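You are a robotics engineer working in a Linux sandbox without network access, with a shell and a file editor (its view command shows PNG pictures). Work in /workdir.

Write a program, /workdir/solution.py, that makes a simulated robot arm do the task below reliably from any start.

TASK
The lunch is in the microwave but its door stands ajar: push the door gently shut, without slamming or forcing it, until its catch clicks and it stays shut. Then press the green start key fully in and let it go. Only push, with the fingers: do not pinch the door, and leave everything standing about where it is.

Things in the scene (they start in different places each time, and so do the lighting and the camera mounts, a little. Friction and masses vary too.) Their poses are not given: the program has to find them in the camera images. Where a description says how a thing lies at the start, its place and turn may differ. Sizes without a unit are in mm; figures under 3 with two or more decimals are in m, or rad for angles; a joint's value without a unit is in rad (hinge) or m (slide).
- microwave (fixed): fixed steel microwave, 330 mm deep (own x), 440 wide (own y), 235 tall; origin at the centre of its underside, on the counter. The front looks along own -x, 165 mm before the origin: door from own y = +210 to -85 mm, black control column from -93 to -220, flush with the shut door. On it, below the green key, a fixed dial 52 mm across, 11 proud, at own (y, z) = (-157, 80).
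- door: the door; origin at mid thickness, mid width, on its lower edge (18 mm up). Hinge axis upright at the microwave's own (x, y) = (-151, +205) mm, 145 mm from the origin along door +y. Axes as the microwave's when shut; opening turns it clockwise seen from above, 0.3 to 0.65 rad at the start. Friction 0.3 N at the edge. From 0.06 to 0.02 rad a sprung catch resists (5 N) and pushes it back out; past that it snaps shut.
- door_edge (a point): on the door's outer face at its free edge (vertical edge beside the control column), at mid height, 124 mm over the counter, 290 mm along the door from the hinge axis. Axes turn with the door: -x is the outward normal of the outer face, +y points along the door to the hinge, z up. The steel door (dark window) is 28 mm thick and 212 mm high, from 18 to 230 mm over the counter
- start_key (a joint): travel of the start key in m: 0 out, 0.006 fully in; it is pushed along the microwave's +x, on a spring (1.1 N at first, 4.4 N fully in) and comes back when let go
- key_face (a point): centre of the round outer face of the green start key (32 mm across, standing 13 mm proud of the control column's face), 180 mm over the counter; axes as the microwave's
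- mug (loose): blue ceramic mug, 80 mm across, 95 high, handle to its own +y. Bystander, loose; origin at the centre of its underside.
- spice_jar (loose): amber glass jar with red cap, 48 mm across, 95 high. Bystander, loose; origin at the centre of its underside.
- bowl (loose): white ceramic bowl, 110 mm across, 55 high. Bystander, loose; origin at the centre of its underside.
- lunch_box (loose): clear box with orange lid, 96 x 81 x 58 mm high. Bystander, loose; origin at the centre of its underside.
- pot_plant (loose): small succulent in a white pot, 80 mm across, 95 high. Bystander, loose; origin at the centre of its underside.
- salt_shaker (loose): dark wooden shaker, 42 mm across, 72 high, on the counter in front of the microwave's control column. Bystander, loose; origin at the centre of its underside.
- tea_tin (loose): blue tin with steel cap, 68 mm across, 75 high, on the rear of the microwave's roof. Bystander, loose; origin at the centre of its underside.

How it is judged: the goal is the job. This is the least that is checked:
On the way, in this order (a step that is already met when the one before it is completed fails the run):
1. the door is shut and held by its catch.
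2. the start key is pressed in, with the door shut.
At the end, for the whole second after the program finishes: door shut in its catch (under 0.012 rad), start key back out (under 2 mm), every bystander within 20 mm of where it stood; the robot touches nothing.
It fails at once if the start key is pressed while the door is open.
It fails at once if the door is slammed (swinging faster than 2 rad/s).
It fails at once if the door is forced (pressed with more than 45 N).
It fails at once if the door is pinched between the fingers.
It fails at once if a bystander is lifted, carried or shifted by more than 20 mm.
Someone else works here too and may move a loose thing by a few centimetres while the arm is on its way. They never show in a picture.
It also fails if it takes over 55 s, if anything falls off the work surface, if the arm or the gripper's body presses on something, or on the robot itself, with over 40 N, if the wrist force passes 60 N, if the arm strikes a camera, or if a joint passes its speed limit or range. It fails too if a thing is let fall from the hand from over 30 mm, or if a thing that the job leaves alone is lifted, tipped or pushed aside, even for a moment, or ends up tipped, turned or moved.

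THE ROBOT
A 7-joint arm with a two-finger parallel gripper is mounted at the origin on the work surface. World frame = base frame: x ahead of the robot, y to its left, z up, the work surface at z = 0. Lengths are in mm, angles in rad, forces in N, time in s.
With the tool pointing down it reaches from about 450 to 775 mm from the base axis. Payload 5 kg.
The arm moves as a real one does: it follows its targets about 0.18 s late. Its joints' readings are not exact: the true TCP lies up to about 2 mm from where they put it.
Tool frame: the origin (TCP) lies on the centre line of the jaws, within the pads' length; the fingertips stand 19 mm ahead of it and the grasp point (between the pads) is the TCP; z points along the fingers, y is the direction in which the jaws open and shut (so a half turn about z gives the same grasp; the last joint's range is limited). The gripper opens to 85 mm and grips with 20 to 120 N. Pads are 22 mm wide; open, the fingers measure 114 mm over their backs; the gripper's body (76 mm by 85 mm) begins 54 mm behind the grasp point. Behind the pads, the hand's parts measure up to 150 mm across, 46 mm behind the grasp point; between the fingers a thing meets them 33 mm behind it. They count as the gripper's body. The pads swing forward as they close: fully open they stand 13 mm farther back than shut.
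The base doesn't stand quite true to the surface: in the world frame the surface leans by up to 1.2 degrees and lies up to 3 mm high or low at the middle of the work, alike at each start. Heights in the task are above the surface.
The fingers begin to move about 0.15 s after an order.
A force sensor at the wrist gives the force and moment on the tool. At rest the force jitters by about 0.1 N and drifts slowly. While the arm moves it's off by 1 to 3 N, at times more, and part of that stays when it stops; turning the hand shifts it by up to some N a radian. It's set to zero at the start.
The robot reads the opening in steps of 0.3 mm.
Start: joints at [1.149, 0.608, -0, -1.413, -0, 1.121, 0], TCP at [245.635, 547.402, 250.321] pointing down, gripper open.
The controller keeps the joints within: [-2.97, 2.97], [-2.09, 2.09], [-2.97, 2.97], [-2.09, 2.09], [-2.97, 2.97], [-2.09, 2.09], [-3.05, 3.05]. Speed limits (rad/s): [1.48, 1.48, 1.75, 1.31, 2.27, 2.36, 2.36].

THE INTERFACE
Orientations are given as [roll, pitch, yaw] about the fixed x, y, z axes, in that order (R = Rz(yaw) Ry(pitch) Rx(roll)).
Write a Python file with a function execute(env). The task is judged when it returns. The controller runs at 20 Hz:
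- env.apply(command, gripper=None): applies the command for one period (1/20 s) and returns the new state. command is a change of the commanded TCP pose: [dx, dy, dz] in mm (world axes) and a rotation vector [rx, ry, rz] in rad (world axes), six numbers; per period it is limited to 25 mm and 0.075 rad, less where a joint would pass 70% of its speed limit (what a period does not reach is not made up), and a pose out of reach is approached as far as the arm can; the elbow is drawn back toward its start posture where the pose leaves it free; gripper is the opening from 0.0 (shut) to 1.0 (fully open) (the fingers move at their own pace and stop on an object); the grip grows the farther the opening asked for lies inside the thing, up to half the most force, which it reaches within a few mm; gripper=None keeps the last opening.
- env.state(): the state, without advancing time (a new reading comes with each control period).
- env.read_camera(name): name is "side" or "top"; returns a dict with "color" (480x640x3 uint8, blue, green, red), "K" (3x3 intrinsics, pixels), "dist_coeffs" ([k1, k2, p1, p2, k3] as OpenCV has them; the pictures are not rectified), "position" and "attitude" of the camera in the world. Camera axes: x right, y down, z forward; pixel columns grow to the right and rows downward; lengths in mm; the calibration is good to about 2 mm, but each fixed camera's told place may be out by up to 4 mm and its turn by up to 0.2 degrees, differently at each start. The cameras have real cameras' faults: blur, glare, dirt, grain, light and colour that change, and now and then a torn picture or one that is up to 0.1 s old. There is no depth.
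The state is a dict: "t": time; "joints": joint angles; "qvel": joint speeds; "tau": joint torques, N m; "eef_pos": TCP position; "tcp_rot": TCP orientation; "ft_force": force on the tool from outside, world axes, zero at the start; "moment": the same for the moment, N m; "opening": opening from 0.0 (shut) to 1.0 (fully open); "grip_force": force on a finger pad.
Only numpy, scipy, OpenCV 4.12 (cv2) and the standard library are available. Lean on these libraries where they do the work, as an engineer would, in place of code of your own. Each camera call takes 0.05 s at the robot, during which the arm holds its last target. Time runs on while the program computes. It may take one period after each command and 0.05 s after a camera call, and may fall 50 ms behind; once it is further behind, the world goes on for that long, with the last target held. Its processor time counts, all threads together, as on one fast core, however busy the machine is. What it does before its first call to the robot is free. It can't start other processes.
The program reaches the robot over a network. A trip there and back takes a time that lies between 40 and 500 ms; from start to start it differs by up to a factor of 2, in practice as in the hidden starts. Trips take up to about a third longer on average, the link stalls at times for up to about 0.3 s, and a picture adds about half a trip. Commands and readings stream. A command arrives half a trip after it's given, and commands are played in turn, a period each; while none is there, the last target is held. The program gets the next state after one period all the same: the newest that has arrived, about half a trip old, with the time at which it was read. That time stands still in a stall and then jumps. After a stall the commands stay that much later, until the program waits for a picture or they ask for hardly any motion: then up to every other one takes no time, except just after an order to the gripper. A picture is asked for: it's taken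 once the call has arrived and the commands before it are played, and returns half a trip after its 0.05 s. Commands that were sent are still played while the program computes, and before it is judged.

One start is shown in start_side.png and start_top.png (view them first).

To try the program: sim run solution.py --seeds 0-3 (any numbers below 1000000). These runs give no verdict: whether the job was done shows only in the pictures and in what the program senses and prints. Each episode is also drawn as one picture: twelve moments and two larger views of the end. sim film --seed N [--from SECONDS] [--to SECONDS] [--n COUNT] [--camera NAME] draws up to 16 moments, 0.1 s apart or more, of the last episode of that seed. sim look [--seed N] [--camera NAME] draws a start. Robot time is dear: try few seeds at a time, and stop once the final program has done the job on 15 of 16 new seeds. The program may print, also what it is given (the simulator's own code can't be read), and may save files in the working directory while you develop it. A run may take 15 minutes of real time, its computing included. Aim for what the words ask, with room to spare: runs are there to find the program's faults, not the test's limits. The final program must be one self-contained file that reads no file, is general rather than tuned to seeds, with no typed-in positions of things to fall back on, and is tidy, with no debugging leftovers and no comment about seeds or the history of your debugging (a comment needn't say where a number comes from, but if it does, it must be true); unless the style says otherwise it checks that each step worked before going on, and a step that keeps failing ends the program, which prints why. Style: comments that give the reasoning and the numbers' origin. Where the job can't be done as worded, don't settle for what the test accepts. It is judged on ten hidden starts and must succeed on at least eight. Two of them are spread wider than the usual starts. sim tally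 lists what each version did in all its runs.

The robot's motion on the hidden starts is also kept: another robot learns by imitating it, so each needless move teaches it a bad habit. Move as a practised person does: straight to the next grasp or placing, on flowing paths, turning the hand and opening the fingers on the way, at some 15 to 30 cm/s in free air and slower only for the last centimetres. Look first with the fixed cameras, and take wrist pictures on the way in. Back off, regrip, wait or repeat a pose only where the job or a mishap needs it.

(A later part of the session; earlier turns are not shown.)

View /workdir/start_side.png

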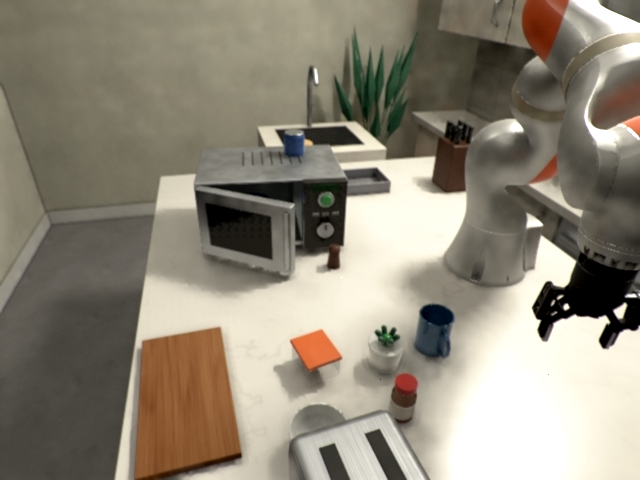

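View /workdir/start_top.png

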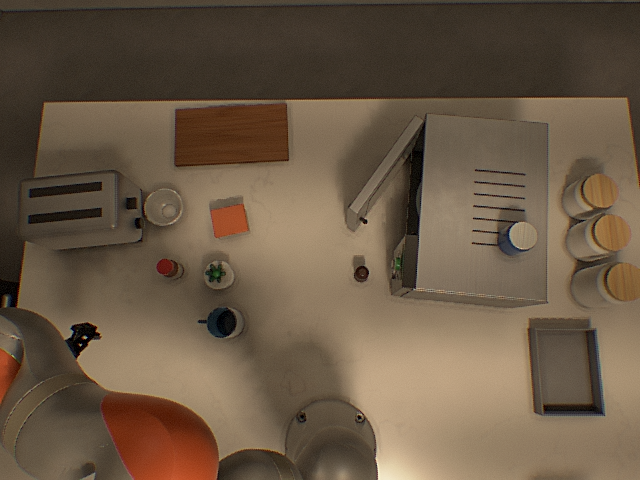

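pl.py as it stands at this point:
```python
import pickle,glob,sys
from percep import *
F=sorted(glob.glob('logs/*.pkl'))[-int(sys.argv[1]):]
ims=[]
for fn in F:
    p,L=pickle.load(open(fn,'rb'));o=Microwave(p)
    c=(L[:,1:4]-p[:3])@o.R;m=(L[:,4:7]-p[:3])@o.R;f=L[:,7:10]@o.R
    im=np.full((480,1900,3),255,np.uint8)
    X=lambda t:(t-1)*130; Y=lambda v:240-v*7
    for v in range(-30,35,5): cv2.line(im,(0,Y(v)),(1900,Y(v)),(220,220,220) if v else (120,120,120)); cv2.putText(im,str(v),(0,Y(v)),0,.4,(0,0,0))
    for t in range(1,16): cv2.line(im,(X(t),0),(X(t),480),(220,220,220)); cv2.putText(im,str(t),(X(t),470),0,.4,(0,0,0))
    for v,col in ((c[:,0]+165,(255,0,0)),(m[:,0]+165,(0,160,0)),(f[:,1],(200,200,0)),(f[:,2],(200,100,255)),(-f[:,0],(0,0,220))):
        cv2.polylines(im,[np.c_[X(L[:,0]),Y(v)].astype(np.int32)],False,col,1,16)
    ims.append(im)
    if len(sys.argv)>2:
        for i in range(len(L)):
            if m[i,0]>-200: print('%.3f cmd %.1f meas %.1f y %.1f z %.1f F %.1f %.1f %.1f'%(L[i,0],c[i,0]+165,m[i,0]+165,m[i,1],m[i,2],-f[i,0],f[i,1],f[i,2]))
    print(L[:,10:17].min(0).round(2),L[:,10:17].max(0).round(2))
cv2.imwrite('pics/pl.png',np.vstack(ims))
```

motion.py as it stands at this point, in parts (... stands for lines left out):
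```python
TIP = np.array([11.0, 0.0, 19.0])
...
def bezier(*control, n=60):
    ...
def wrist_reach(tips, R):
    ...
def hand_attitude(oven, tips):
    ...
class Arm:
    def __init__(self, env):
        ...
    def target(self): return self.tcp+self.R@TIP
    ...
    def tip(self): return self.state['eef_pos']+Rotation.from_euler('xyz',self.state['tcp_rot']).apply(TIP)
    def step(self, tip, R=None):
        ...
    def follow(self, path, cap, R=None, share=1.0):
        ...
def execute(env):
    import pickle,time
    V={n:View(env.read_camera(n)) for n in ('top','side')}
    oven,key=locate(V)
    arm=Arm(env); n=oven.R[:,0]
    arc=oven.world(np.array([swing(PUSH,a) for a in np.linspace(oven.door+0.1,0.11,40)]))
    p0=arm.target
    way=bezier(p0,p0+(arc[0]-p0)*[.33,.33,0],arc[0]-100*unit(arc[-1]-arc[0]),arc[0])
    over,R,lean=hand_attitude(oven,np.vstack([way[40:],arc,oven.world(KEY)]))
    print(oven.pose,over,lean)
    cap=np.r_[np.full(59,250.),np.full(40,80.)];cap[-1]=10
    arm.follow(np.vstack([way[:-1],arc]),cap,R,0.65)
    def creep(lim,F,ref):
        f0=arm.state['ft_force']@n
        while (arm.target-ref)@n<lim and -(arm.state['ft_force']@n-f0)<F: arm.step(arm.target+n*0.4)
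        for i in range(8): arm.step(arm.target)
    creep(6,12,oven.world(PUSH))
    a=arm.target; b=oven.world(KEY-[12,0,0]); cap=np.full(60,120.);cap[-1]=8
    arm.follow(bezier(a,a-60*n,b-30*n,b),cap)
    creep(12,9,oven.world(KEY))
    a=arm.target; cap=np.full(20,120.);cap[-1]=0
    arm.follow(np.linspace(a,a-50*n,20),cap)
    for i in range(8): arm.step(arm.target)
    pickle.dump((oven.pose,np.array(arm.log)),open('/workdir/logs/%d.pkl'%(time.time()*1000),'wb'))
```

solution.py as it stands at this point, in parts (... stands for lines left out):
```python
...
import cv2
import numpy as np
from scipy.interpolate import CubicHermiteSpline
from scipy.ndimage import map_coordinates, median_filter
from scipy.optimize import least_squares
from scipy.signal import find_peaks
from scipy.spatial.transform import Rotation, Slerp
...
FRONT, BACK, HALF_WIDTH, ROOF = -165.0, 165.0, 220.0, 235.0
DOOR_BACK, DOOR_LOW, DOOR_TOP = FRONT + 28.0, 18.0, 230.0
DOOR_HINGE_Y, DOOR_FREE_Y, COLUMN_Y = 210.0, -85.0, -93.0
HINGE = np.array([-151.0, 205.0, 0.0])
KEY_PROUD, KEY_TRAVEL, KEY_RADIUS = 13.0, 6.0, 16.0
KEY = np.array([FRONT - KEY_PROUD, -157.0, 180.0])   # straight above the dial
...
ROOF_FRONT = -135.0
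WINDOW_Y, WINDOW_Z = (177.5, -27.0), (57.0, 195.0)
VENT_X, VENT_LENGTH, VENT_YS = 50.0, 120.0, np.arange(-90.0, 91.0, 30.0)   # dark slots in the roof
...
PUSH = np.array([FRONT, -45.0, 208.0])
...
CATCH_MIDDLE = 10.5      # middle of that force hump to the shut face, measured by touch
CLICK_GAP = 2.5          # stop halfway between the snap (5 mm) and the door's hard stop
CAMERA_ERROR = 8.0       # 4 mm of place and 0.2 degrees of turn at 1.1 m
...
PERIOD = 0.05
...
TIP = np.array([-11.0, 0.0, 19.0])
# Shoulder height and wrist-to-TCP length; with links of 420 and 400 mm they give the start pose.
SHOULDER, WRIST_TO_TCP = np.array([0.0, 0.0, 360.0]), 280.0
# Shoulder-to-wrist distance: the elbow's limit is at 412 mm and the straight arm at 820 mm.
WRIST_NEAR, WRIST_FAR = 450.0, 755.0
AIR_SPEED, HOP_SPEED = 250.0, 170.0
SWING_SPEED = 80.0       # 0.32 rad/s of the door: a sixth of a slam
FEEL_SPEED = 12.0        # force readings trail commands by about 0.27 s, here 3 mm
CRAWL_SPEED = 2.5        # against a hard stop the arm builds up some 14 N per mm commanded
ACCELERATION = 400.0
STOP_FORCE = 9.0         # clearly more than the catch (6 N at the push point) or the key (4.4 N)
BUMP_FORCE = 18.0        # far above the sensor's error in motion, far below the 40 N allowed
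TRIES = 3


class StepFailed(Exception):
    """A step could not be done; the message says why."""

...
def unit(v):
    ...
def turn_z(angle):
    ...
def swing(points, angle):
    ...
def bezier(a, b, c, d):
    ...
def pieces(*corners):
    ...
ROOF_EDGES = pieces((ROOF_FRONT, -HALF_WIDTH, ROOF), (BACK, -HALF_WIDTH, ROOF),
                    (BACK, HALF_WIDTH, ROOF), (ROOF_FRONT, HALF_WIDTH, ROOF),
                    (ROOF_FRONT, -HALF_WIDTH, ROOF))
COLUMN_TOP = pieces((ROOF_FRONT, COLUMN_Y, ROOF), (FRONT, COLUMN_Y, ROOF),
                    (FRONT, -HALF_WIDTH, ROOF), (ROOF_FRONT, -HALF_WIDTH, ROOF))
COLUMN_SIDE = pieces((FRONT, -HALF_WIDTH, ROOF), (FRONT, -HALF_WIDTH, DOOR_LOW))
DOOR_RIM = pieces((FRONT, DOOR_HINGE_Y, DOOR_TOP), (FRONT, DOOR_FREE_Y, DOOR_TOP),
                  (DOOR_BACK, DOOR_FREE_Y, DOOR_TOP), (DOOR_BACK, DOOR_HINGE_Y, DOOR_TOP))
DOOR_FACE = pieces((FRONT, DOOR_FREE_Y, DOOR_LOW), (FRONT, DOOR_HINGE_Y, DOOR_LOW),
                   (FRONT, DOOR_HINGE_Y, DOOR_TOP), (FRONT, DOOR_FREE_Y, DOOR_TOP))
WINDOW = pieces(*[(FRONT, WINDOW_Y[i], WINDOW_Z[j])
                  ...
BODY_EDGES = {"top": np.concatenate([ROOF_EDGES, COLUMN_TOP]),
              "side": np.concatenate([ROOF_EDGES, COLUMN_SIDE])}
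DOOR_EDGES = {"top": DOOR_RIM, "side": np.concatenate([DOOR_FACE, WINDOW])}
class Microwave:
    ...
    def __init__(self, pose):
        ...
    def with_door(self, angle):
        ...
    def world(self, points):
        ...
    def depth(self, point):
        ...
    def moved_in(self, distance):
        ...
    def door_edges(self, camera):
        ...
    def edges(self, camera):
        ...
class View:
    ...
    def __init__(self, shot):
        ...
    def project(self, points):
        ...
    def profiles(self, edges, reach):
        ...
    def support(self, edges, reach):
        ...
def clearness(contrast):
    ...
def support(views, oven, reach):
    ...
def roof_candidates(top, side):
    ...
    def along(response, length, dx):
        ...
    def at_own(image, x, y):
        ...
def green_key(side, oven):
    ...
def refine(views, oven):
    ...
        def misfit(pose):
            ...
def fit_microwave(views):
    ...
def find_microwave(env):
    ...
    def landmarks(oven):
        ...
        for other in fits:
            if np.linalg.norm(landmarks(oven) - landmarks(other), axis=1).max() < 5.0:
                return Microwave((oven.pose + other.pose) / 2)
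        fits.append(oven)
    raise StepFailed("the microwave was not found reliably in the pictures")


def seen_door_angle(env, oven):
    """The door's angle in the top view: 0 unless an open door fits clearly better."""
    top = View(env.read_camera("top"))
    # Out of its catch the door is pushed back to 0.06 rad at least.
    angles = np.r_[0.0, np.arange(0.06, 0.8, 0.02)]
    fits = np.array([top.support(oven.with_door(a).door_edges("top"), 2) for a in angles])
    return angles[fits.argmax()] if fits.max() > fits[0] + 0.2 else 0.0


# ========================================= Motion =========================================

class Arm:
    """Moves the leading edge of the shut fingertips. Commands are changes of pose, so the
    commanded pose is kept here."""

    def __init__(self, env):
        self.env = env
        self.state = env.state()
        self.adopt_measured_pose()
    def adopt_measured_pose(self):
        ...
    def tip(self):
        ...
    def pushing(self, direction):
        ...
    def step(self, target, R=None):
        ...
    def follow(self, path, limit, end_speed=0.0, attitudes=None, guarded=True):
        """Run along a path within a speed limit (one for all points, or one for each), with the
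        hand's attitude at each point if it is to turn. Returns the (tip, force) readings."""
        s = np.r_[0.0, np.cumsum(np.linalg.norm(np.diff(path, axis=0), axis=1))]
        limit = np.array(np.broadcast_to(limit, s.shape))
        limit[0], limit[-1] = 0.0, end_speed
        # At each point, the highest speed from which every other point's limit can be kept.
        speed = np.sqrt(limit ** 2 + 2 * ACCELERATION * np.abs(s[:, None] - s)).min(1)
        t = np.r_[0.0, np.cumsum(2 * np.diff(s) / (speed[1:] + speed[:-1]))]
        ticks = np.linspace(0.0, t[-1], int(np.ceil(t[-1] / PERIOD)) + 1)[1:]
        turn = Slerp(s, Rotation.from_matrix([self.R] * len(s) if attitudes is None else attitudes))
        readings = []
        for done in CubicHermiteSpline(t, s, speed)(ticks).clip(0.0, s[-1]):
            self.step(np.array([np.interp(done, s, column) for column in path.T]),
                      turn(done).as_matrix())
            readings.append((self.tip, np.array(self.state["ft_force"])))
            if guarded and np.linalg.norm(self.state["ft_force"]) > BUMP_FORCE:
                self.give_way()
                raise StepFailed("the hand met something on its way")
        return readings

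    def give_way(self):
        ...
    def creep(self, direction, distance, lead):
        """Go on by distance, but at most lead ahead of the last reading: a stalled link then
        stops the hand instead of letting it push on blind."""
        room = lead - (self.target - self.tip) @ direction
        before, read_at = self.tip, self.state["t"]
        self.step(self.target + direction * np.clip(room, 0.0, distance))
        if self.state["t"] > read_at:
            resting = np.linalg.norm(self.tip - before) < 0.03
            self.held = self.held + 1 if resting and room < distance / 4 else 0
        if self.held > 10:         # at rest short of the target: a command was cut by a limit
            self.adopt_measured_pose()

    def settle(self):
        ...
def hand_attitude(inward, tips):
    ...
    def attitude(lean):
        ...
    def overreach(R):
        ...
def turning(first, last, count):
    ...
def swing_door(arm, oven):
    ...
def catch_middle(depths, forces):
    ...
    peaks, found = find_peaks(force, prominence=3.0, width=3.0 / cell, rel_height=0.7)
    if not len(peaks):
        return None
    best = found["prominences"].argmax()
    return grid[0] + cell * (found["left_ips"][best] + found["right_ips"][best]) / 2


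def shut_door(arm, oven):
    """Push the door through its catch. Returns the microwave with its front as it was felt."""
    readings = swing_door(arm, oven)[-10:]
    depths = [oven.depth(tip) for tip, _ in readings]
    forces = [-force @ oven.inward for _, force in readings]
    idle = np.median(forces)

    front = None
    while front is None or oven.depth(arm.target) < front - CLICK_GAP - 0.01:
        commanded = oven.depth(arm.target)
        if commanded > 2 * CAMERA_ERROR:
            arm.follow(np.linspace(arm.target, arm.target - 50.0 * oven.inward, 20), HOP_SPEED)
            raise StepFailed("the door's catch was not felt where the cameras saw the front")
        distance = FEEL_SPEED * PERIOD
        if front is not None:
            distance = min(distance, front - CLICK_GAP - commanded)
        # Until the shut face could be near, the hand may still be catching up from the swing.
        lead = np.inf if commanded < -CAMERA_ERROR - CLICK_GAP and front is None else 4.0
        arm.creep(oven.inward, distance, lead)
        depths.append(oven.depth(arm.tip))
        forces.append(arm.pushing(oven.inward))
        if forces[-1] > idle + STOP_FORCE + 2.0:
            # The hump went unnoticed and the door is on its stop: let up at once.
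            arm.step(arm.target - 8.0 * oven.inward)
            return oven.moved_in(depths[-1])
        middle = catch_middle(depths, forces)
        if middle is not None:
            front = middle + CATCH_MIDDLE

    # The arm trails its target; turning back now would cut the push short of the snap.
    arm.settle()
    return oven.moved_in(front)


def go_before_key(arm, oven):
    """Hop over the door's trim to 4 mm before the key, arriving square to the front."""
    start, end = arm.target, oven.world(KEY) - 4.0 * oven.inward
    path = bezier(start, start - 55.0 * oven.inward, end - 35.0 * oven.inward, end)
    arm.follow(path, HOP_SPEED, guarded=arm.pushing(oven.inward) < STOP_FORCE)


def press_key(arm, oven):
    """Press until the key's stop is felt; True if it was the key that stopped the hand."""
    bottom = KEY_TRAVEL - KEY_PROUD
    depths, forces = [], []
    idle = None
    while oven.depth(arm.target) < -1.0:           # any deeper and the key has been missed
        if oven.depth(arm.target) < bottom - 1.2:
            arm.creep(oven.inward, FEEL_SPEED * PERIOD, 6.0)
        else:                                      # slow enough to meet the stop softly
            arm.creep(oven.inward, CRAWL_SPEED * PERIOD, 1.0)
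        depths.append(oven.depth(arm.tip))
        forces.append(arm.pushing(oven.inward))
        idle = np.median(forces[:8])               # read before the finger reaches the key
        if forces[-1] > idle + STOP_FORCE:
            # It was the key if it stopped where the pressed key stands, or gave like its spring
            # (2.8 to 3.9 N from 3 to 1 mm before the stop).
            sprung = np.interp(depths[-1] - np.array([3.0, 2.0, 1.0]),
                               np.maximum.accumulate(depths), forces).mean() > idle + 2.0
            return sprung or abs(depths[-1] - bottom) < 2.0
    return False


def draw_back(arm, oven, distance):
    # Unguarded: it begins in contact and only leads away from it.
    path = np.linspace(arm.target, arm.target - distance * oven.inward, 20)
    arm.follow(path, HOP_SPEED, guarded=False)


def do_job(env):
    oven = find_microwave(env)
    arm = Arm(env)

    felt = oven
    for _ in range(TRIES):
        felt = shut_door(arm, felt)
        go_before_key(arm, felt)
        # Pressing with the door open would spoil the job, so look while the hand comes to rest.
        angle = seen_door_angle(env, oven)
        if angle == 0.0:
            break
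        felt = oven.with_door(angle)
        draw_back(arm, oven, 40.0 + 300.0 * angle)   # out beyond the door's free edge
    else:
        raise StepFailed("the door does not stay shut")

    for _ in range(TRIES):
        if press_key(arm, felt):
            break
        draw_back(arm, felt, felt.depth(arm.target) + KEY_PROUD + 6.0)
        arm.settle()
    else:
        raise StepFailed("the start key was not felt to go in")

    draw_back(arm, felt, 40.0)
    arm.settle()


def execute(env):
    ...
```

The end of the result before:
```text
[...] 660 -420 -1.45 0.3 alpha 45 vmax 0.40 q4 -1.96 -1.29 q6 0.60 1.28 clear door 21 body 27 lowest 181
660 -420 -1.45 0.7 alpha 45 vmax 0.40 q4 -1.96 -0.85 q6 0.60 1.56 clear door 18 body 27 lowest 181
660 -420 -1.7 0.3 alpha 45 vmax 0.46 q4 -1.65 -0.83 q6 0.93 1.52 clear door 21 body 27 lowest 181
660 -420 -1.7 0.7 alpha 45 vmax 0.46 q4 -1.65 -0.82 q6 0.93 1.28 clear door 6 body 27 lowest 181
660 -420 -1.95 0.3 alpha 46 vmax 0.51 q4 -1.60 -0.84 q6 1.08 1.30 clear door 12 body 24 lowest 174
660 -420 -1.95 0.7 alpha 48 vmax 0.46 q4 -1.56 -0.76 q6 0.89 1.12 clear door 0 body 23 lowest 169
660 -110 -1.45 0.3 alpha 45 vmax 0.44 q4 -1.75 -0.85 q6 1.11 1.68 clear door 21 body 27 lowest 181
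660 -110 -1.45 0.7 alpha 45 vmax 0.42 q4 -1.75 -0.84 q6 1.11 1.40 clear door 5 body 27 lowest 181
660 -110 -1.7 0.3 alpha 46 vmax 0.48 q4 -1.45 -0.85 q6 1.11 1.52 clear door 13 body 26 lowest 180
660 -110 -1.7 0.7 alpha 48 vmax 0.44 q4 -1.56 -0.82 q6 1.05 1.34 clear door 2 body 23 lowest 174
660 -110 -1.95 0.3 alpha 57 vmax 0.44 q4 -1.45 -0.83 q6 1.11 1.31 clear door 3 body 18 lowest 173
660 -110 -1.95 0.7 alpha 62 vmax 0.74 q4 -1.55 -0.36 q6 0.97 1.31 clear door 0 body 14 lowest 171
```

```bash
cd /workdir; python3 - <<'E'
s=open('solution.py').read()
s=s.replace("CRAWL_SPEED * PERIOD, 1.0)","CRAWL_SPEED * PERIOD, 1.3)")
s=s.replace("TRIES = 3\n","TRIES = 3\nTIME_LIMIT = 50.0        # of the 55 s allowed\n")
s=s.replace('''        room = lead -''','''        if self.state["t"] > TIME_LIMIT:
            raise StepFailed("the hand made no headway in time")
        room = lead -''')
open('solution.py','w').write(s)
E
cat > hook.py <<'E'

_L=[];_I={}
_step=Arm.step
def _s(self,t,R=None):
    _step(self,t,R);_L.append(np.r_[self.state['t'],self.target,self.tip,self.state['ft_force'],self.state['joints'],self.state['opening']])
Arm.step=_s
_sd=shut_door
def shut_door(arm,o):
    f=_sd(arm,o);_I['p']=f.pose;print('pose',o.pose.round(2),'felt front %.1f'%o.depth(f.world(PUSH)),'t0 %.2f t %.2f'%(_L[0][0],arm.state['t']));return f
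_sa=seen_door_angle
def seen_door_angle(env,o):
    top=View(env.read_camera('top'));A=np.r_[0,np.arange(.06,.8,.02)]
    f=np.array([top.support(o.with_door(a).door_edges('top'),2) for a in A]);print('door fits %.2f open %.2f at %.2f'%(f[0],f[1:].max(),A[1+f[1:].argmax()]))
    return A[f.argmax()] if f.max()>f[0]+.2 else 0.
_pk=press_key
def press_key(arm,o):
    r=_pk(arm,o);print('key',r,'stop at %.1f'%o.depth(arm.tip));return r
_ex=execute
def execute(env):
    import pickle,time
    _ex(env);pickle.dump((_I['p'],np.array(_L)),open('/workdir/logs/%d.pkl'%(time.time()*1000),'wb'))
E
cat solution.py hook.py > dev.py; sim run dev.py --seeds 2-5; python3 pl.py 4
```

View /workdir/pics/pl.png

```text
seed 2: ran (14.09 s, 0.37 s of it while the program computed)
  peaks (forces smoothed over 0.04 s; joint_speed as a share of its limit): {'wrist_N': 13.59, 'joint_speed': 0.42}
  printed:
    pose [ 5.9955e+02 -2.4460e+02 -1.0680e+01  0.0000e+00  1.0000e-02 -1.8600e+00
      5.4000e-01] felt front 4.9 t0 1.12 t 8.47
    door fits 0.99 open 0.68 at 0.06
    key True stop at -7.3
    Done: the door is shut and the start key was pressed and let go.
seed 3: ran (13.47 s, 0.39 s of it while the program computed)
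  peaks (forces smoothed over 0.04 s; joint_speed as a share of its limit): {'wrist_N': 16.43, 'joint_speed': 0.41}
  printed:
    pose [ 5.6254e+02 -2.3770e+02 -4.1300e+00 -0.0000e+00  1.0000e-02 -1.6600e+00
      5.3000e-01] felt front 0.8 t0 1.07 t 7.78
    door fits 0.98 open 0.84 at 0.06
    key True stop at -7.1
    Done: the door is shut and the start key was pressed and let go.
seed 4: ran (15.0 s, 0.42 s of it while the program computed)
  peaks (forces smoothed over 0.04 s; joint_speed as a share of its limit): {'wrist_N': 12.62, 'joint_speed': 0.44}
  printed:
    pose [ 6.3027e+02 -3.0494e+02 -1.1750e+01 -0.0000e+00  1.0000e-02 -1.8700e+00
      6.3000e-01] felt front 0.3 t0 0.97 t 8.97
    door fits 0.99 open 0.71 at 0.06
    key True stop at -6.1
    Done: the door is shut and the start key was pressed and let go.
seed 5: ran (13.71 s, 0.4 s of it while the program computed)
  peaks (forces smoothed over 0.04 s; joint_speed as a share of its limit): {'wrist_N': 13.66, 'joint_speed': 0.43}
  printed:
    pose [ 6.1878e+02 -1.6781e+02 -7.4400e+00 -0.0000e+00  2.0000e-02 -1.7900e+00
      4.2000e-01] felt front 2.3 t0 1.15 t 7.70
    door fits 0.97 open 0.66 at 0.06
    key True stop at -6.4
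    Done: the door is shut and the start key was pressed and let go.
seed 2 drawn, picture: /workdir/pics/film_26_2.png
seed 3 drawn, picture: /workdir/pics/film_26_3.png
seed 4 drawn, picture: /workdir/pics/film_26_4.png
seed 5 drawn, picture: /workdir/pics/film_26_5.png
4 run
[ 0.47  0.58 -0.31 -1.51 -0.44  1.11 -0.97] [ 1.15  1.04  0.   -0.85  0.    1.52 -0.  ]
[ 0.47  0.57 -0.34 -1.91 -0.59  1.06 -0.95] [ 1.15  1.06 -0.   -0.87  0.    1.68 -0.  ]
[ 0.37  0.56 -0.32 -1.56 -0.46  1.1  -0.99] [ 1.15  1.04  0.   -0.85  0.    1.47  0.  ]
[ 0.3   0.55 -0.36 -1.55 -0.51  1.09 -0.97] [ 1.15  1.05  0.   -0.82  0.    1.36  0.  ]
```

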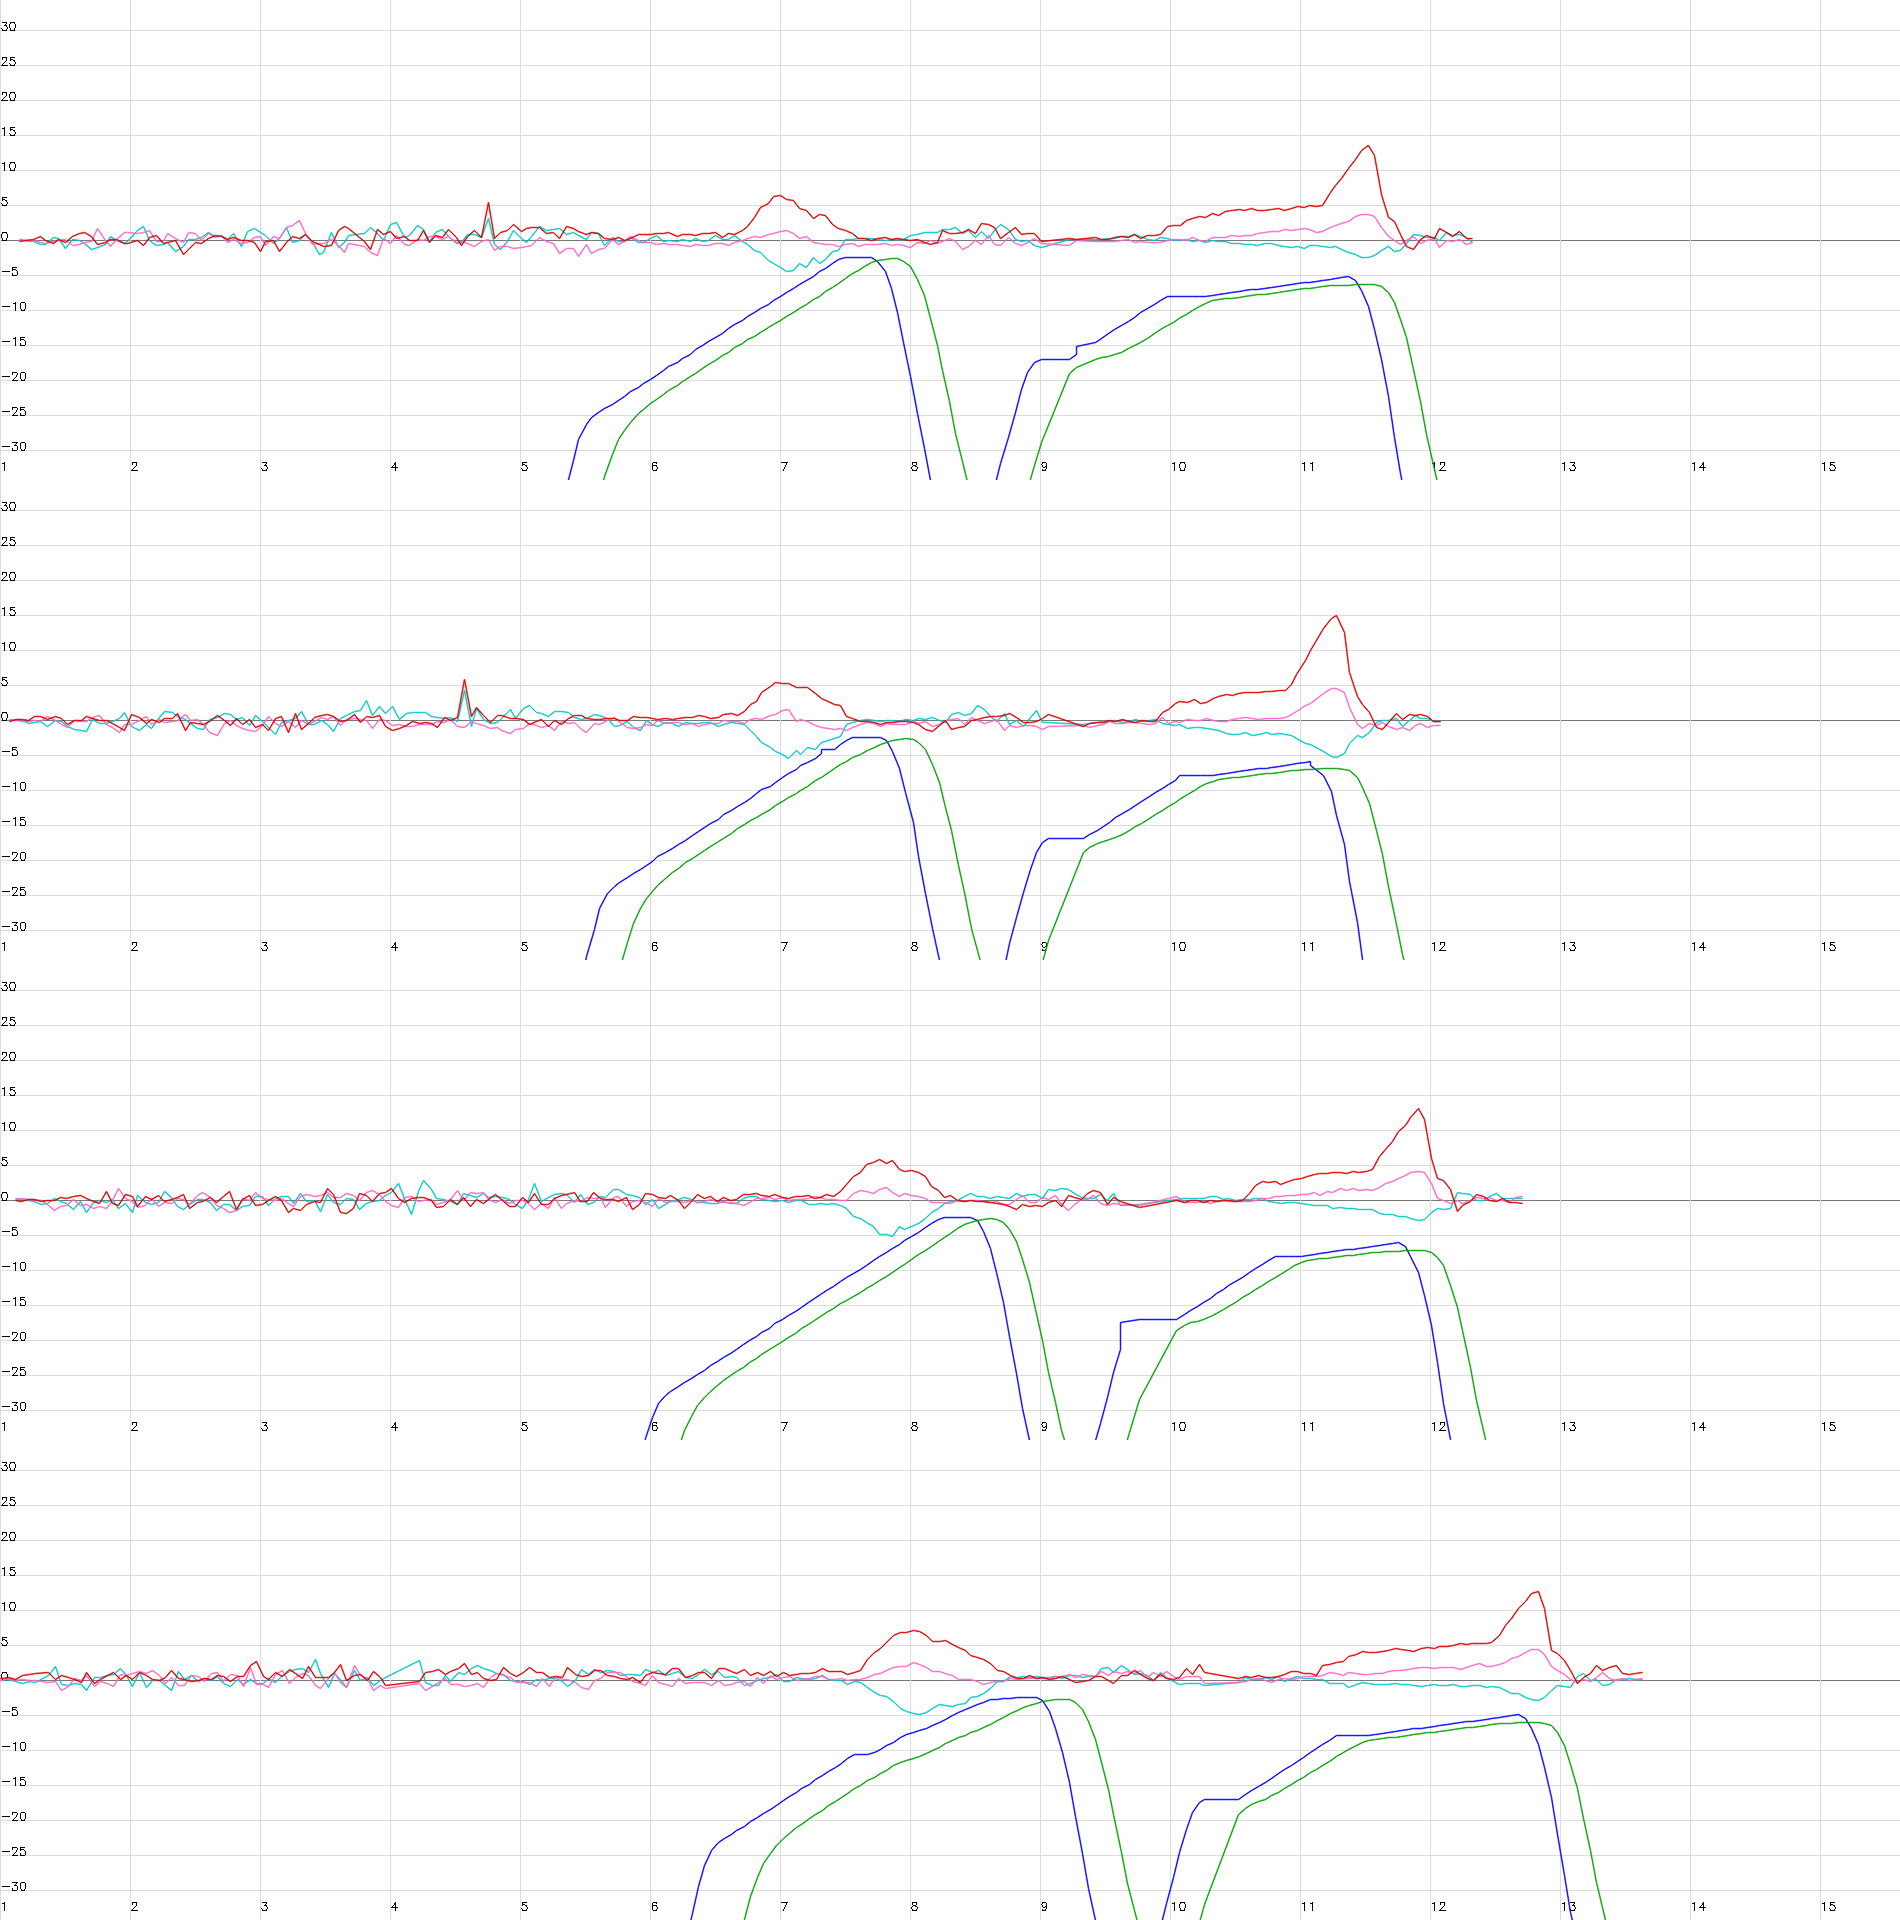

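```bash
cd /workdir; python3 - <<'E'
s=open('solution.py').read()
i=s.index('def seen_door_angle');j=s.index('# ========================================= Motion')
s=s[:i]+'''def seen_door_angle(env, oven):
    """The door's angle in the top view. It counts as open only if that fits clearly better than
    shut in two pictures running, since one may be torn."""
    # Out of its catch the door is pushed back to 0.06 rad at least.
    angles = np.r_[0.0, np.arange(0.06, 0.8, 0.02)]
    for _ in range(2):
        top = View(env.read_camera("top"))
        fits = np.array([top.support(oven.with_door(a).door_edges("top"), 1) for a in angles])
        if fits.max() < fits[0] + 0.08:
            return 0.0
    return angles[fits.argmax()]


'''+s[j:]
open('solution.py','w').write(s)
h=open('hook.py').read()
h=h.replace("'top'),2)","'top'),1)").replace('f[0]+.2','f[0]+.08')
open('hook.py','w').write(h)
E
cat solution.py hook.py - > dev.py <<'E'
_n=[0];_sd2=shut_door;_sa2=seen_door_angle
def shut_door(arm,o):
    _n[0]+=1
    if _n[0]==1:
        swing_door(arm,o);arm.follow(np.linspace(arm.target,arm.target+10*o.inward,10),12.);arm.settle();return o
    return _sd2(arm,o)
def seen_door_angle(env,o):
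    a=_sa2(env,o);return .06 if _n[0]==2 else a
E
sim run dev.py --seeds 3-4; sed -i 's/(t-1)\*130/(t-1)*75/;s/range(1,16)/range(1,26)/' pl.py; python3 pl.py 2
```

View /workdir/pics/pl.png

```text
seed 3: ran (24.94 s, 0.39 s of it while the program computed)
  peaks (forces smoothed over 0.04 s; joint_speed as a share of its limit): {'wrist_N': 41.95, 'joint_speed': 0.56}
  printed:
    door fits 0.78 open 0.98 at 0.08
    pose [ 5.6254e+02 -2.3770e+02 -4.1300e+00 -0.0000e+00  1.0000e-02 -1.6600e+00
      8.0000e-02] felt front 0.9 t0 1.07 t 12.83
    door fits 0.97 open 0.70 at 0.06
    pose [ 5.6254e+02 -2.3770e+02 -4.1300e+00 -0.0000e+00  1.0000e-02 -1.6600e+00
      6.0000e-02] felt front 1.4 t0 1.07 t 19.40
    door fits 0.97 open 0.70 at 0.06
    key True stop at -7.7
    Done: the door is shut and the start key was pressed and let go.
seed 4: ran (27.51 s, 0.42 s of it while the program computed)
  peaks (forces smoothed over 0.04 s; joint_speed as a share of its limit): {'wrist_N': 28.34, 'joint_speed': 0.68}
  printed:
    door fits 0.73 open 0.98 at 0.06
    pose [ 6.3027e+02 -3.0494e+02 -1.1750e+01 -0.0000e+00  1.0000e-02 -1.8700e+00
      6.0000e-02] felt front -0.2 t0 0.97 t 14.43
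    door fits 0.99 open 0.60 at 0.06
    pose [ 6.3027e+02 -3.0494e+02 -1.1750e+01 -0.0000e+00  1.0000e-02 -1.8700e+00
      6.0000e-02] felt front 0.8 t0 0.97 t 20.48
    door fits 0.99 open 0.60 at 0.06
    key True stop at -6.4
    Done: the door is shut and the start key was pressed and let go.
seed 3 drawn, picture: /workdir/pics/film_28_3.png
seed 4 drawn, picture: /workdir/pics/film_28_4.png
2 run
[ 0.47  0.57 -0.35 -1.91 -0.59  1.06 -0.97] [ 1.15  1.06 -0.   -0.87  0.    1.68 -0.  ]
[ 0.29  0.55 -0.35 -1.54 -0.5   1.09 -1.05] [ 1.15  1.07  0.   -0.82  0.    1.51  0.  ]
```

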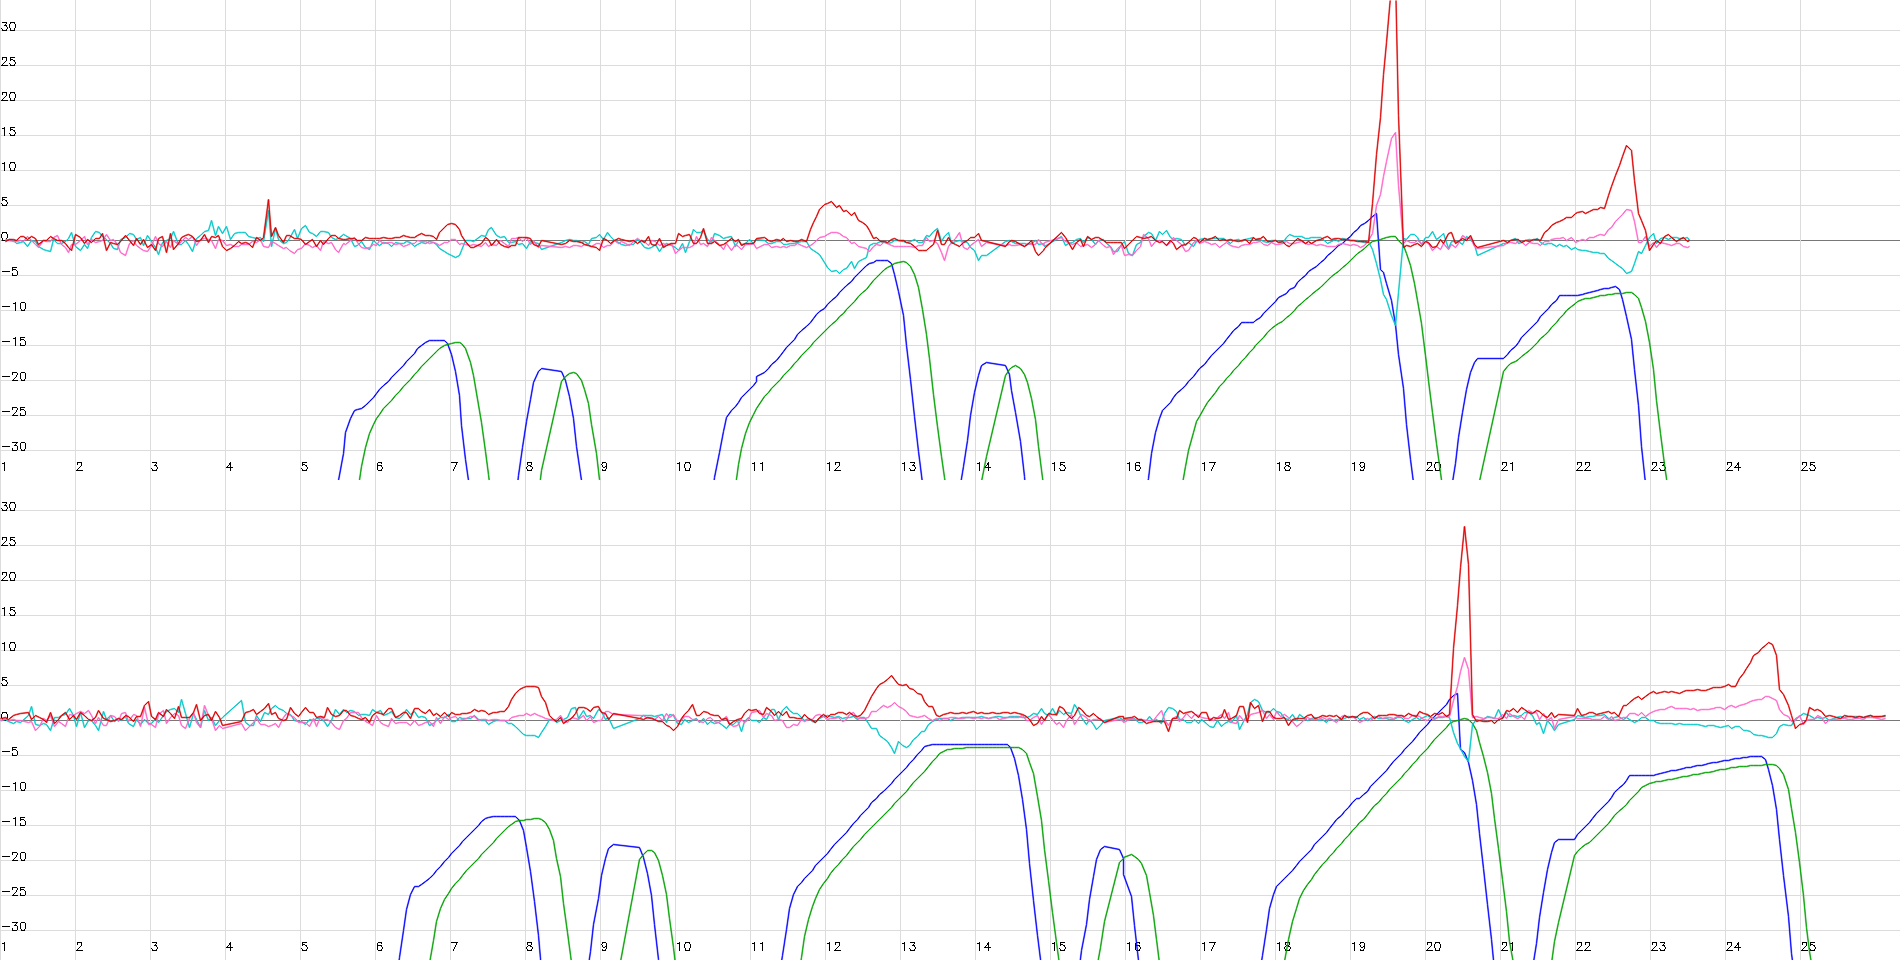

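```bash
cd /workdir; python3 - <<'E'
s=open('solution.py').read()
def rep(a,b):
    global s
    assert s.count(a)==1,a
    s=s.replace(a,b)
rep('ACCELERATION = 400.0\n','ACCELERATION = 400.0\nTURN_SPEED = 0.7         # well inside the joints\' limits, so that commands are not cut short\n')
rep('''        limit[0], limit[-1] = 0.0, end_speed
''','''        attitudes = Rotation.from_matrix([self.R] * len(s) if attitudes is None else attitudes)
        turn_per_mm = (attitudes[1:] * attitudes[:-1].inv()).magnitude() / np.diff(s)
        limit[1:] = np.minimum(limit[1:], TURN_SPEED / (turn_per_mm + 1e-9))
        limit[0], limit[-1] = 0.0, end_speed
''')
rep('Slerp(s, Rotation.from_matrix([self.R] * len(s) if attitudes is None else attitudes))','Slerp(s, attitudes)')
rep('''def shut_door(arm, oven):
    """Push the door through its catch. Returns the microwave with its front as it was felt."""''','''def shut_door(arm, oven, speed):
    """Push the door round and, at speed, through its catch. Returns the microwave with its front
    where it was felt."""''')
rep('''        distance = FEEL_SPEED * PERIOD
''','''        distance = speed * PERIOD
''')
rep('''            arm.follow(np.linspace(arm.target, arm.target - 50.0 * oven.inward, 20), HOP_SPEED)
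''','''            draw_back(arm, oven, 50.0)
''')
i=s.index('def do_job');j=s.index('    for _ in range(TRIES):\n        if press_key')
s=s[:i]+'''def do_job(env):
    oven = find_microwave(env)
    arm = Arm(env)

    angle, speed = oven.door, FEEL_SPEED
    for _ in range(TRIES):
        felt = shut_door(arm, oven.with_door(angle), speed)
        go_before_key(arm, felt)
        # Pressing with the door open would spoil the job, so look while the hand comes to rest.
        angle = seen_door_angle(env, oven)
        if angle == 0.0:
            break
        draw_back(arm, oven, 40.0 + 300.0 * angle)   # out beyond the door's free edge
        # Touch and sight disagree, so the next push may find the door on its stop: go slowly.
        speed = 2 * CRAWL_SPEED
    else:
        raise StepFailed("the door does not stay shut")

'''+s[j:]
rep('''    else:
        raise StepFailed("the start key was not felt to go in")

    draw_back(arm, felt, 40.0)
    arm.settle()
''','''    else:
        raise StepFailed("the start key was not felt to go in")

    # Letting go: 6 mm for the key to spring back, and the rest to stand clear of it.
    draw_back(arm, felt, 40.0)
    arm.settle()
''')
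rep('''    idle = None
''','')
rep('''    """Press until the key's stop is felt; True if it was the key that stopped the hand."""
    bottom = KEY_TRAVEL - KEY_PROUD
''','''    """Press until the key's stop is felt; True if it was the key that stopped the hand."""
    bottom = KEY_TRAVEL - KEY_PROUD                # depth of the key's face when fully in
''')
rep('''        if oven.depth(arm.target) < bottom - 1.2:
''','''        if oven.depth(arm.target) < bottom - 1.2:  # the felt front is good to about 1 mm
''')
rep("lead = np.inf if commanded < -CAMERA_ERROR - CLICK_GAP and front is None else 4.0","lead = np.inf if commanded < -CAMERA_ERROR - CLICK_GAP and front is None else FEEL_LEAD")
rep("CRAWL_SPEED = 2.5 ","FEEL_LEAD = 4.0          # the hump is known 7 mm before shut; commands must not be past that\nCRAWL_SPEED = 2.5 ")
rep("the hump is known 7 mm before shut; commands must not be past that","the hump is recognised about 7 mm before shut, so this leaves 3 mm")
rep("""    arm.follow(path, HOP_SPEED, guarded=arm""","""    # If the door was pushed on to its stop, the first readings still show that force.
    arm.follow(path, HOP_SPEED, guarded=arm""")
open('solution.py','w').write(s)
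h=open('hook.py').read()
h=h.replace('shut_door(arm,o)','shut_door(arm,o,v)').replace('_sd(arm,o)','_sd(arm,o,v)')
open('hook.py','w').write(h)
E
cat solution.py hook.py - > dev.py <<'E'
_n=[0];_sa2=seen_door_angle
def seen_door_angle(env,o):
    _n[0]+=1;a=_sa2(env,o);return .06 if _n[0]==1 else a
E
sim run dev.py --seeds 3; python3 kin.py | awk '{print $8}' | sort -n | tail -3
```

```bash
cd /workdir; sed -n '/= Motion =/,$p' solution.py; awk 'length>101' solution.py
```

```text
seed 3: ran (22.53 s, 0.39 s of it while the program computed)
  peaks (forces smoothed over 0.04 s; joint_speed as a share of its limit): {'wrist_N': 36.03, 'joint_speed': 0.55}
  printed:
    pose [ 5.6254e+02 -2.3770e+02 -4.1300e+00 -0.0000e+00  1.0000e-02 -1.6600e+00
      5.3000e-01] felt front 0.8 t0 1.07 t 7.78
    door fits 0.97 open 0.70 at 0.06
    pose [ 5.6254e+02 -2.3770e+02 -4.1300e+00 -0.0000e+00  1.0000e-02 -1.6600e+00
      6.0000e-02] felt front 1.4 t0 1.07 t 16.93
    door fits 0.97 open 0.70 at 0.06
    key True stop at -7.7
    Done: the door is shut and the start key was pressed and let go.
seed 3 drawn, picture: /workdir/pics/film_29_3.png
1 run
0.48
0.51
0.74
```

```text
# ========================================= Motion =========================================

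class Arm:
    """Moves the leading edge of the shut fingertips. Commands are changes of pose, so the
    commanded pose is kept here."""

    def __init__(self, env):
        self.env = env
        self.state = env.state()
        self.adopt_measured_pose()

    def adopt_measured_pose(self):
        self.R = Rotation.from_euler("xyz", self.state["tcp_rot"]).as_matrix()
        self.target = self.tip
        self.held = 0

    @property
    def tip(self):
        return self.state["eef_pos"] + Rotation.from_euler("xyz", self.state["tcp_rot"]).apply(TIP)

    def pushing(self, direction):
        """The force with which the hand pushes along direction."""
        return -np.dot(self.state["ft_force"], direction)

    def step(self, target, R=None):
        R = self.R if R is None else R
        shift = (target - R @ TIP) - (self.target - self.R @ TIP)
        turn = Rotation.from_matrix(R @ self.R.T).as_rotvec()
        self.state = self.env.apply(np.r_[shift, turn], gripper=0.0)
        self.target, self.R = target, R

    def follow(self, path, limit, end_speed=0.0, attitudes=None, guarded=True):
        """Run along a path within a speed limit (one for all points, or one for each), with the
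        hand's attitude at each point if it is to turn. Returns the (tip, force) readings."""
        s = np.r_[0.0, np.cumsum(np.linalg.norm(np.diff(path, axis=0), axis=1))]
        limit = np.array(np.broadcast_to(limit, s.shape))
        attitudes = Rotation.from_matrix([self.R] * len(s) if attitudes is None else attitudes)
        turn_per_mm = (attitudes[1:] * attitudes[:-1].inv()).magnitude() / np.diff(s)
        limit[1:] = np.minimum(limit[1:], TURN_SPEED / (turn_per_mm + 1e-9))
        limit[0], limit[-1] = 0.0, end_speed
        # At each point, the highest speed from which every other point's limit can be kept.
        speed = np.sqrt(limit ** 2 + 2 * ACCELERATION * np.abs(s[:, None] - s)).min(1)
        t = np.r_[0.0, np.cumsum(2 * np.diff(s) / (speed[1:] + speed[:-1]))]
        ticks = np.linspace(0.0, t[-1], int(np.ceil(t[-1] / PERIOD)) + 1)[1:]
        turn = Slerp(s, attitudes)
        readings = []
        for done in CubicHermiteSpline(t, s, speed)(ticks).clip(0.0, s[-1]):
            self.step(np.array([np.interp(done, s, column) for column in path.T]),
                      turn(done).as_matrix())
            readings.append((self.tip, np.array(self.state["ft_force"])))
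            if guarded and np.linalg.norm(self.state["ft_force"]) > BUMP_FORCE:
                self.give_way()
                raise StepFailed("the hand met something on its way")
        return readings

    def give_way(self):
        """Take back at once what was commanded ahead of the hand, and 15 mm more."""
        goal = self.tip + 15.0 * unit(np.array(self.state["ft_force"]))
        for _ in range(8):
            rest = goal - self.target
            self.step(self.target + rest * 20.0 / max(20.0, np.linalg.norm(rest)))

    def creep(self, direction, distance, lead):
        """Go on by distance, but at most lead ahead of the last reading: a stalled link then
        stops the hand instead of letting it push on blind."""
        if self.state["t"] > TIME_LIMIT:
            raise StepFailed("the hand made no headway in time")
        room = lead - (self.target - self.tip) @ direction
        before, read_at = self.tip, self.state["t"]
        self.step(self.target + direction * np.clip(room, 0.0, distance))
        if self.state["t"] > read_at:
            resting = np.linalg.norm(self.tip - before) < 0.03
            self.held = self.held + 1 if resting and room < distance / 4 else 0
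        if self.held > 10:         # at rest short of the target: a command was cut by a limit
            self.adopt_measured_pose()

    def settle(self):
        """Hold until the readings show that the hand has arrived (a second at most)."""
        for _ in range(20):
            if np.linalg.norm(self.tip - self.target) < 1.0:
                return
            self.step(self.target)


def hand_attitude(inward, tips):
    """The attitude for pushing along inward: 45 degrees down, which lifts the wrist clear of the
    counter, and leant to or from the base just as far as the arm's reach at tips demands. The
    jaws' axis lies parallel to the pushed face, which keeps the knuckles away from it."""
    outward = unit(tips.mean(0) * [1, 1, 0])

    def attitude(lean):
        z = unit(unit(inward - [0.0, 0.0, 1.0]) + lean * outward)
        y = unit(np.cross(inward, z))
        return np.column_stack([np.cross(y, z), y, z])

    def overreach(R):
        reach = np.linalg.norm(tips - R @ (TIP + [0.0, 0.0, WRIST_TO_TCP]) - SHOULDER, axis=1)
        return max(WRIST_NEAR - reach.min(), reach.max() - WRIST_FAR, 0.0)

    return min(map(attitude, sorted(np.arange(-0.9, 0.9, 0.02), key=abs)), key=overreach)


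def turning(first, last, count):
    """count attitudes that ease from first to last."""
    share = np.linspace(0, 1, count)
    return Slerp([0, 1], Rotation.from_matrix([first, last]))(share ** 2 * (3 - 2 * share)).as_matrix()


def swing_door(arm, oven):
    """In one move, go to the open door and push it round to just before its catch, the hand
    turning with it. Returns the readings on the way."""
    start = arm.target
    meet = oven.world(swing(PUSH, oven.door + 0.1))            # 25 mm before the door
    catch = oven.world(PUSH - [15.0 + CAMERA_ERROR, 0.0, 0.0])
    chord = catch - meet
    # The way curves in from outside the door's face, and so stays clear of its free edge.
    curve = min(100.0, np.linalg.norm(meet - start) / 2)
    way = bezier(start, start + (meet - start) * [1 / 3, 1 / 3, 0], meet - curve * unit(chord), meet)
    push = bezier(meet, meet + chord / 3, catch - oven.inward * np.linalg.norm(chord) / 3, catch)

    at_open = hand_attitude(oven.R @ turn_z(-oven.door)[:, 0], way[-len(way) // 4:])
    # The second attitude serves for the key as well.
    at_shut = hand_attitude(oven.inward, np.array([push[len(push) // 2], catch, oven.world(KEY)]))
    attitudes = np.concatenate([turning(arm.R, at_open, len(way))[:-1],
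                                turning(at_open, at_shut, len(push))])
    limit = np.r_[np.full(len(way) - 1, AIR_SPEED), np.full(len(push), SWING_SPEED)]
    return arm.follow(np.vstack([way[:-1], push]), limit, FEEL_SPEED, attitudes)


# ========================================= The job =========================================

def catch_middle(depths, forces):
    """Depth of the middle of the catch's force hump once it has risen and fallen, else None.
    Going by the hump's prominence makes the sensor's offset irrelevant."""
    depths = np.maximum.accumulate(depths)
    cell = 0.5
    grid = np.arange(depths[-1], depths[-1] - 20.0, -cell)[::-1]
    force = median_filter(np.interp(grid, depths, forces), 3, mode="nearest")
    # Half the hump's height, and wider than a tap of the swinging door.
    peaks, found = find_peaks(force, prominence=3.0, width=3.0 / cell, rel_height=0.7)
    if not len(peaks):
        return None
    best = found["prominences"].argmax()
    return grid[0] + cell * (found["left_ips"][best] + found["right_ips"][best]) / 2


def shut_door(arm, oven, speed):
    """Push the door round and, at speed, through its catch. Returns the microwave with its front
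    where it was felt."""
    readings = swing_door(arm, oven)[-10:]
    depths = [oven.depth(tip) for tip, _ in readings]
    forces = [-force @ oven.inward for _, force in readings]
    idle = np.median(forces)

    front = None
    while front is None or oven.depth(arm.target) < front - CLICK_GAP - 0.01:
        commanded = oven.depth(arm.target)
        if commanded > 2 * CAMERA_ERROR:
            draw_back(arm, oven, 50.0)
            raise StepFailed("the door's catch was not felt where the cameras saw the front")
        distance = speed * PERIOD
        if front is not None:
            distance = min(distance, front - CLICK_GAP - commanded)
        # Until the shut face could be near, the hand may still be catching up from the swing.
        lead = np.inf if commanded < -CAMERA_ERROR - CLICK_GAP and front is None else FEEL_LEAD
        arm.creep(oven.inward, distance, lead)
        depths.append(oven.depth(arm.tip))
        forces.append(arm.pushing(oven.inward))
        if forces[-1] > idle + STOP_FORCE + 2.0:
            # The hump went unnoticed and the door is on its stop: let up at once.
            arm.step(arm.target - 8.0 * oven.inward)
            return oven.moved_in(depths[-1])
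        middle = catch_middle(depths, forces)
        if middle is not None:
            front = middle + CATCH_MIDDLE

    # The arm trails its target; turning back now would cut the push short of the snap.
    arm.settle()
    return oven.moved_in(front)


def go_before_key(arm, oven):
    """Hop over the door's trim to 4 mm before the key, arriving square to the front."""
    start, end = arm.target, oven.world(KEY) - 4.0 * oven.inward
    path = bezier(start, start - 55.0 * oven.inward, end - 35.0 * oven.inward, end)
    # If the door was pushed on to its stop, the first readings still show that force.
    arm.follow(path, HOP_SPEED, guarded=arm.pushing(oven.inward) < STOP_FORCE)


def press_key(arm, oven):
    """Press until the key's stop is felt; True if it was the key that stopped the hand."""
    bottom = KEY_TRAVEL - KEY_PROUD                # depth of the key's face when fully in
    depths, forces = [], []
    while oven.depth(arm.target) < -1.0:           # any deeper and the key has been missed
        if oven.depth(arm.target) < bottom - 1.2:  # the felt front is good to about 1 mm
            arm.creep(oven.inward, FEEL_SPEED * PERIOD, 6.0)
        else:                                      # slow enough to meet the stop softly
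            arm.creep(oven.inward, CRAWL_SPEED * PERIOD, 1.3)
        depths.append(oven.depth(arm.tip))
        forces.append(arm.pushing(oven.inward))
        idle = np.median(forces[:8])               # read before the finger reaches the key
        if forces[-1] > idle + STOP_FORCE:
            # It was the key if it stopped where the pressed key stands, or gave like its spring
            # (2.8 to 3.9 N from 3 to 1 mm before the stop).
            sprung = np.interp(depths[-1] - np.array([3.0, 2.0, 1.0]),
                               np.maximum.accumulate(depths), forces).mean() > idle + 2.0
            return sprung or abs(depths[-1] - bottom) < 2.0
    return False


def draw_back(arm, oven, distance):
    # Unguarded: it begins in contact and only leads away from it.
    path = np.linspace(arm.target, arm.target - distance * oven.inward, 20)
    arm.follow(path, HOP_SPEED, guarded=False)


def do_job(env):
    oven = find_microwave(env)
    arm = Arm(env)

    angle, speed = oven.door, FEEL_SPEED
    for _ in range(TRIES):
        felt = shut_door(arm, oven.with_door(angle), speed)
        go_before_key(arm, felt)
        # Pressing with the door open would spoil the job, so look while the hand comes to rest.
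        angle = seen_door_angle(env, oven)
        if angle == 0.0:
            break
        draw_back(arm, oven, 40.0 + 300.0 * angle)   # out beyond the door's free edge
        # Touch and sight disagree, so the next push may find the door on its stop: go slowly.
        speed = 2 * CRAWL_SPEED
    else:
        raise StepFailed("the door does not stay shut")

    for _ in range(TRIES):
        if press_key(arm, felt):
            break
        draw_back(arm, felt, felt.depth(arm.target) + KEY_PROUD + 6.0)
        arm.settle()
    else:
        raise StepFailed("the start key was not felt to go in")

    # Letting go: 6 mm for the key to spring back, and the rest to stand clear of it.
    draw_back(arm, felt, 40.0)
    arm.settle()


def execute(env):
    try:
        do_job(env)
    except StepFailed as reason:
        print(f"Stopped: {reason}.")
    else:
        print("Done: the door is shut and the start key was pressed and let go.")
    return Slerp([0, 1], Rotation.from_matrix([first, last]))(share ** 2 * (3 - 2 * share)).as_matrix()
```

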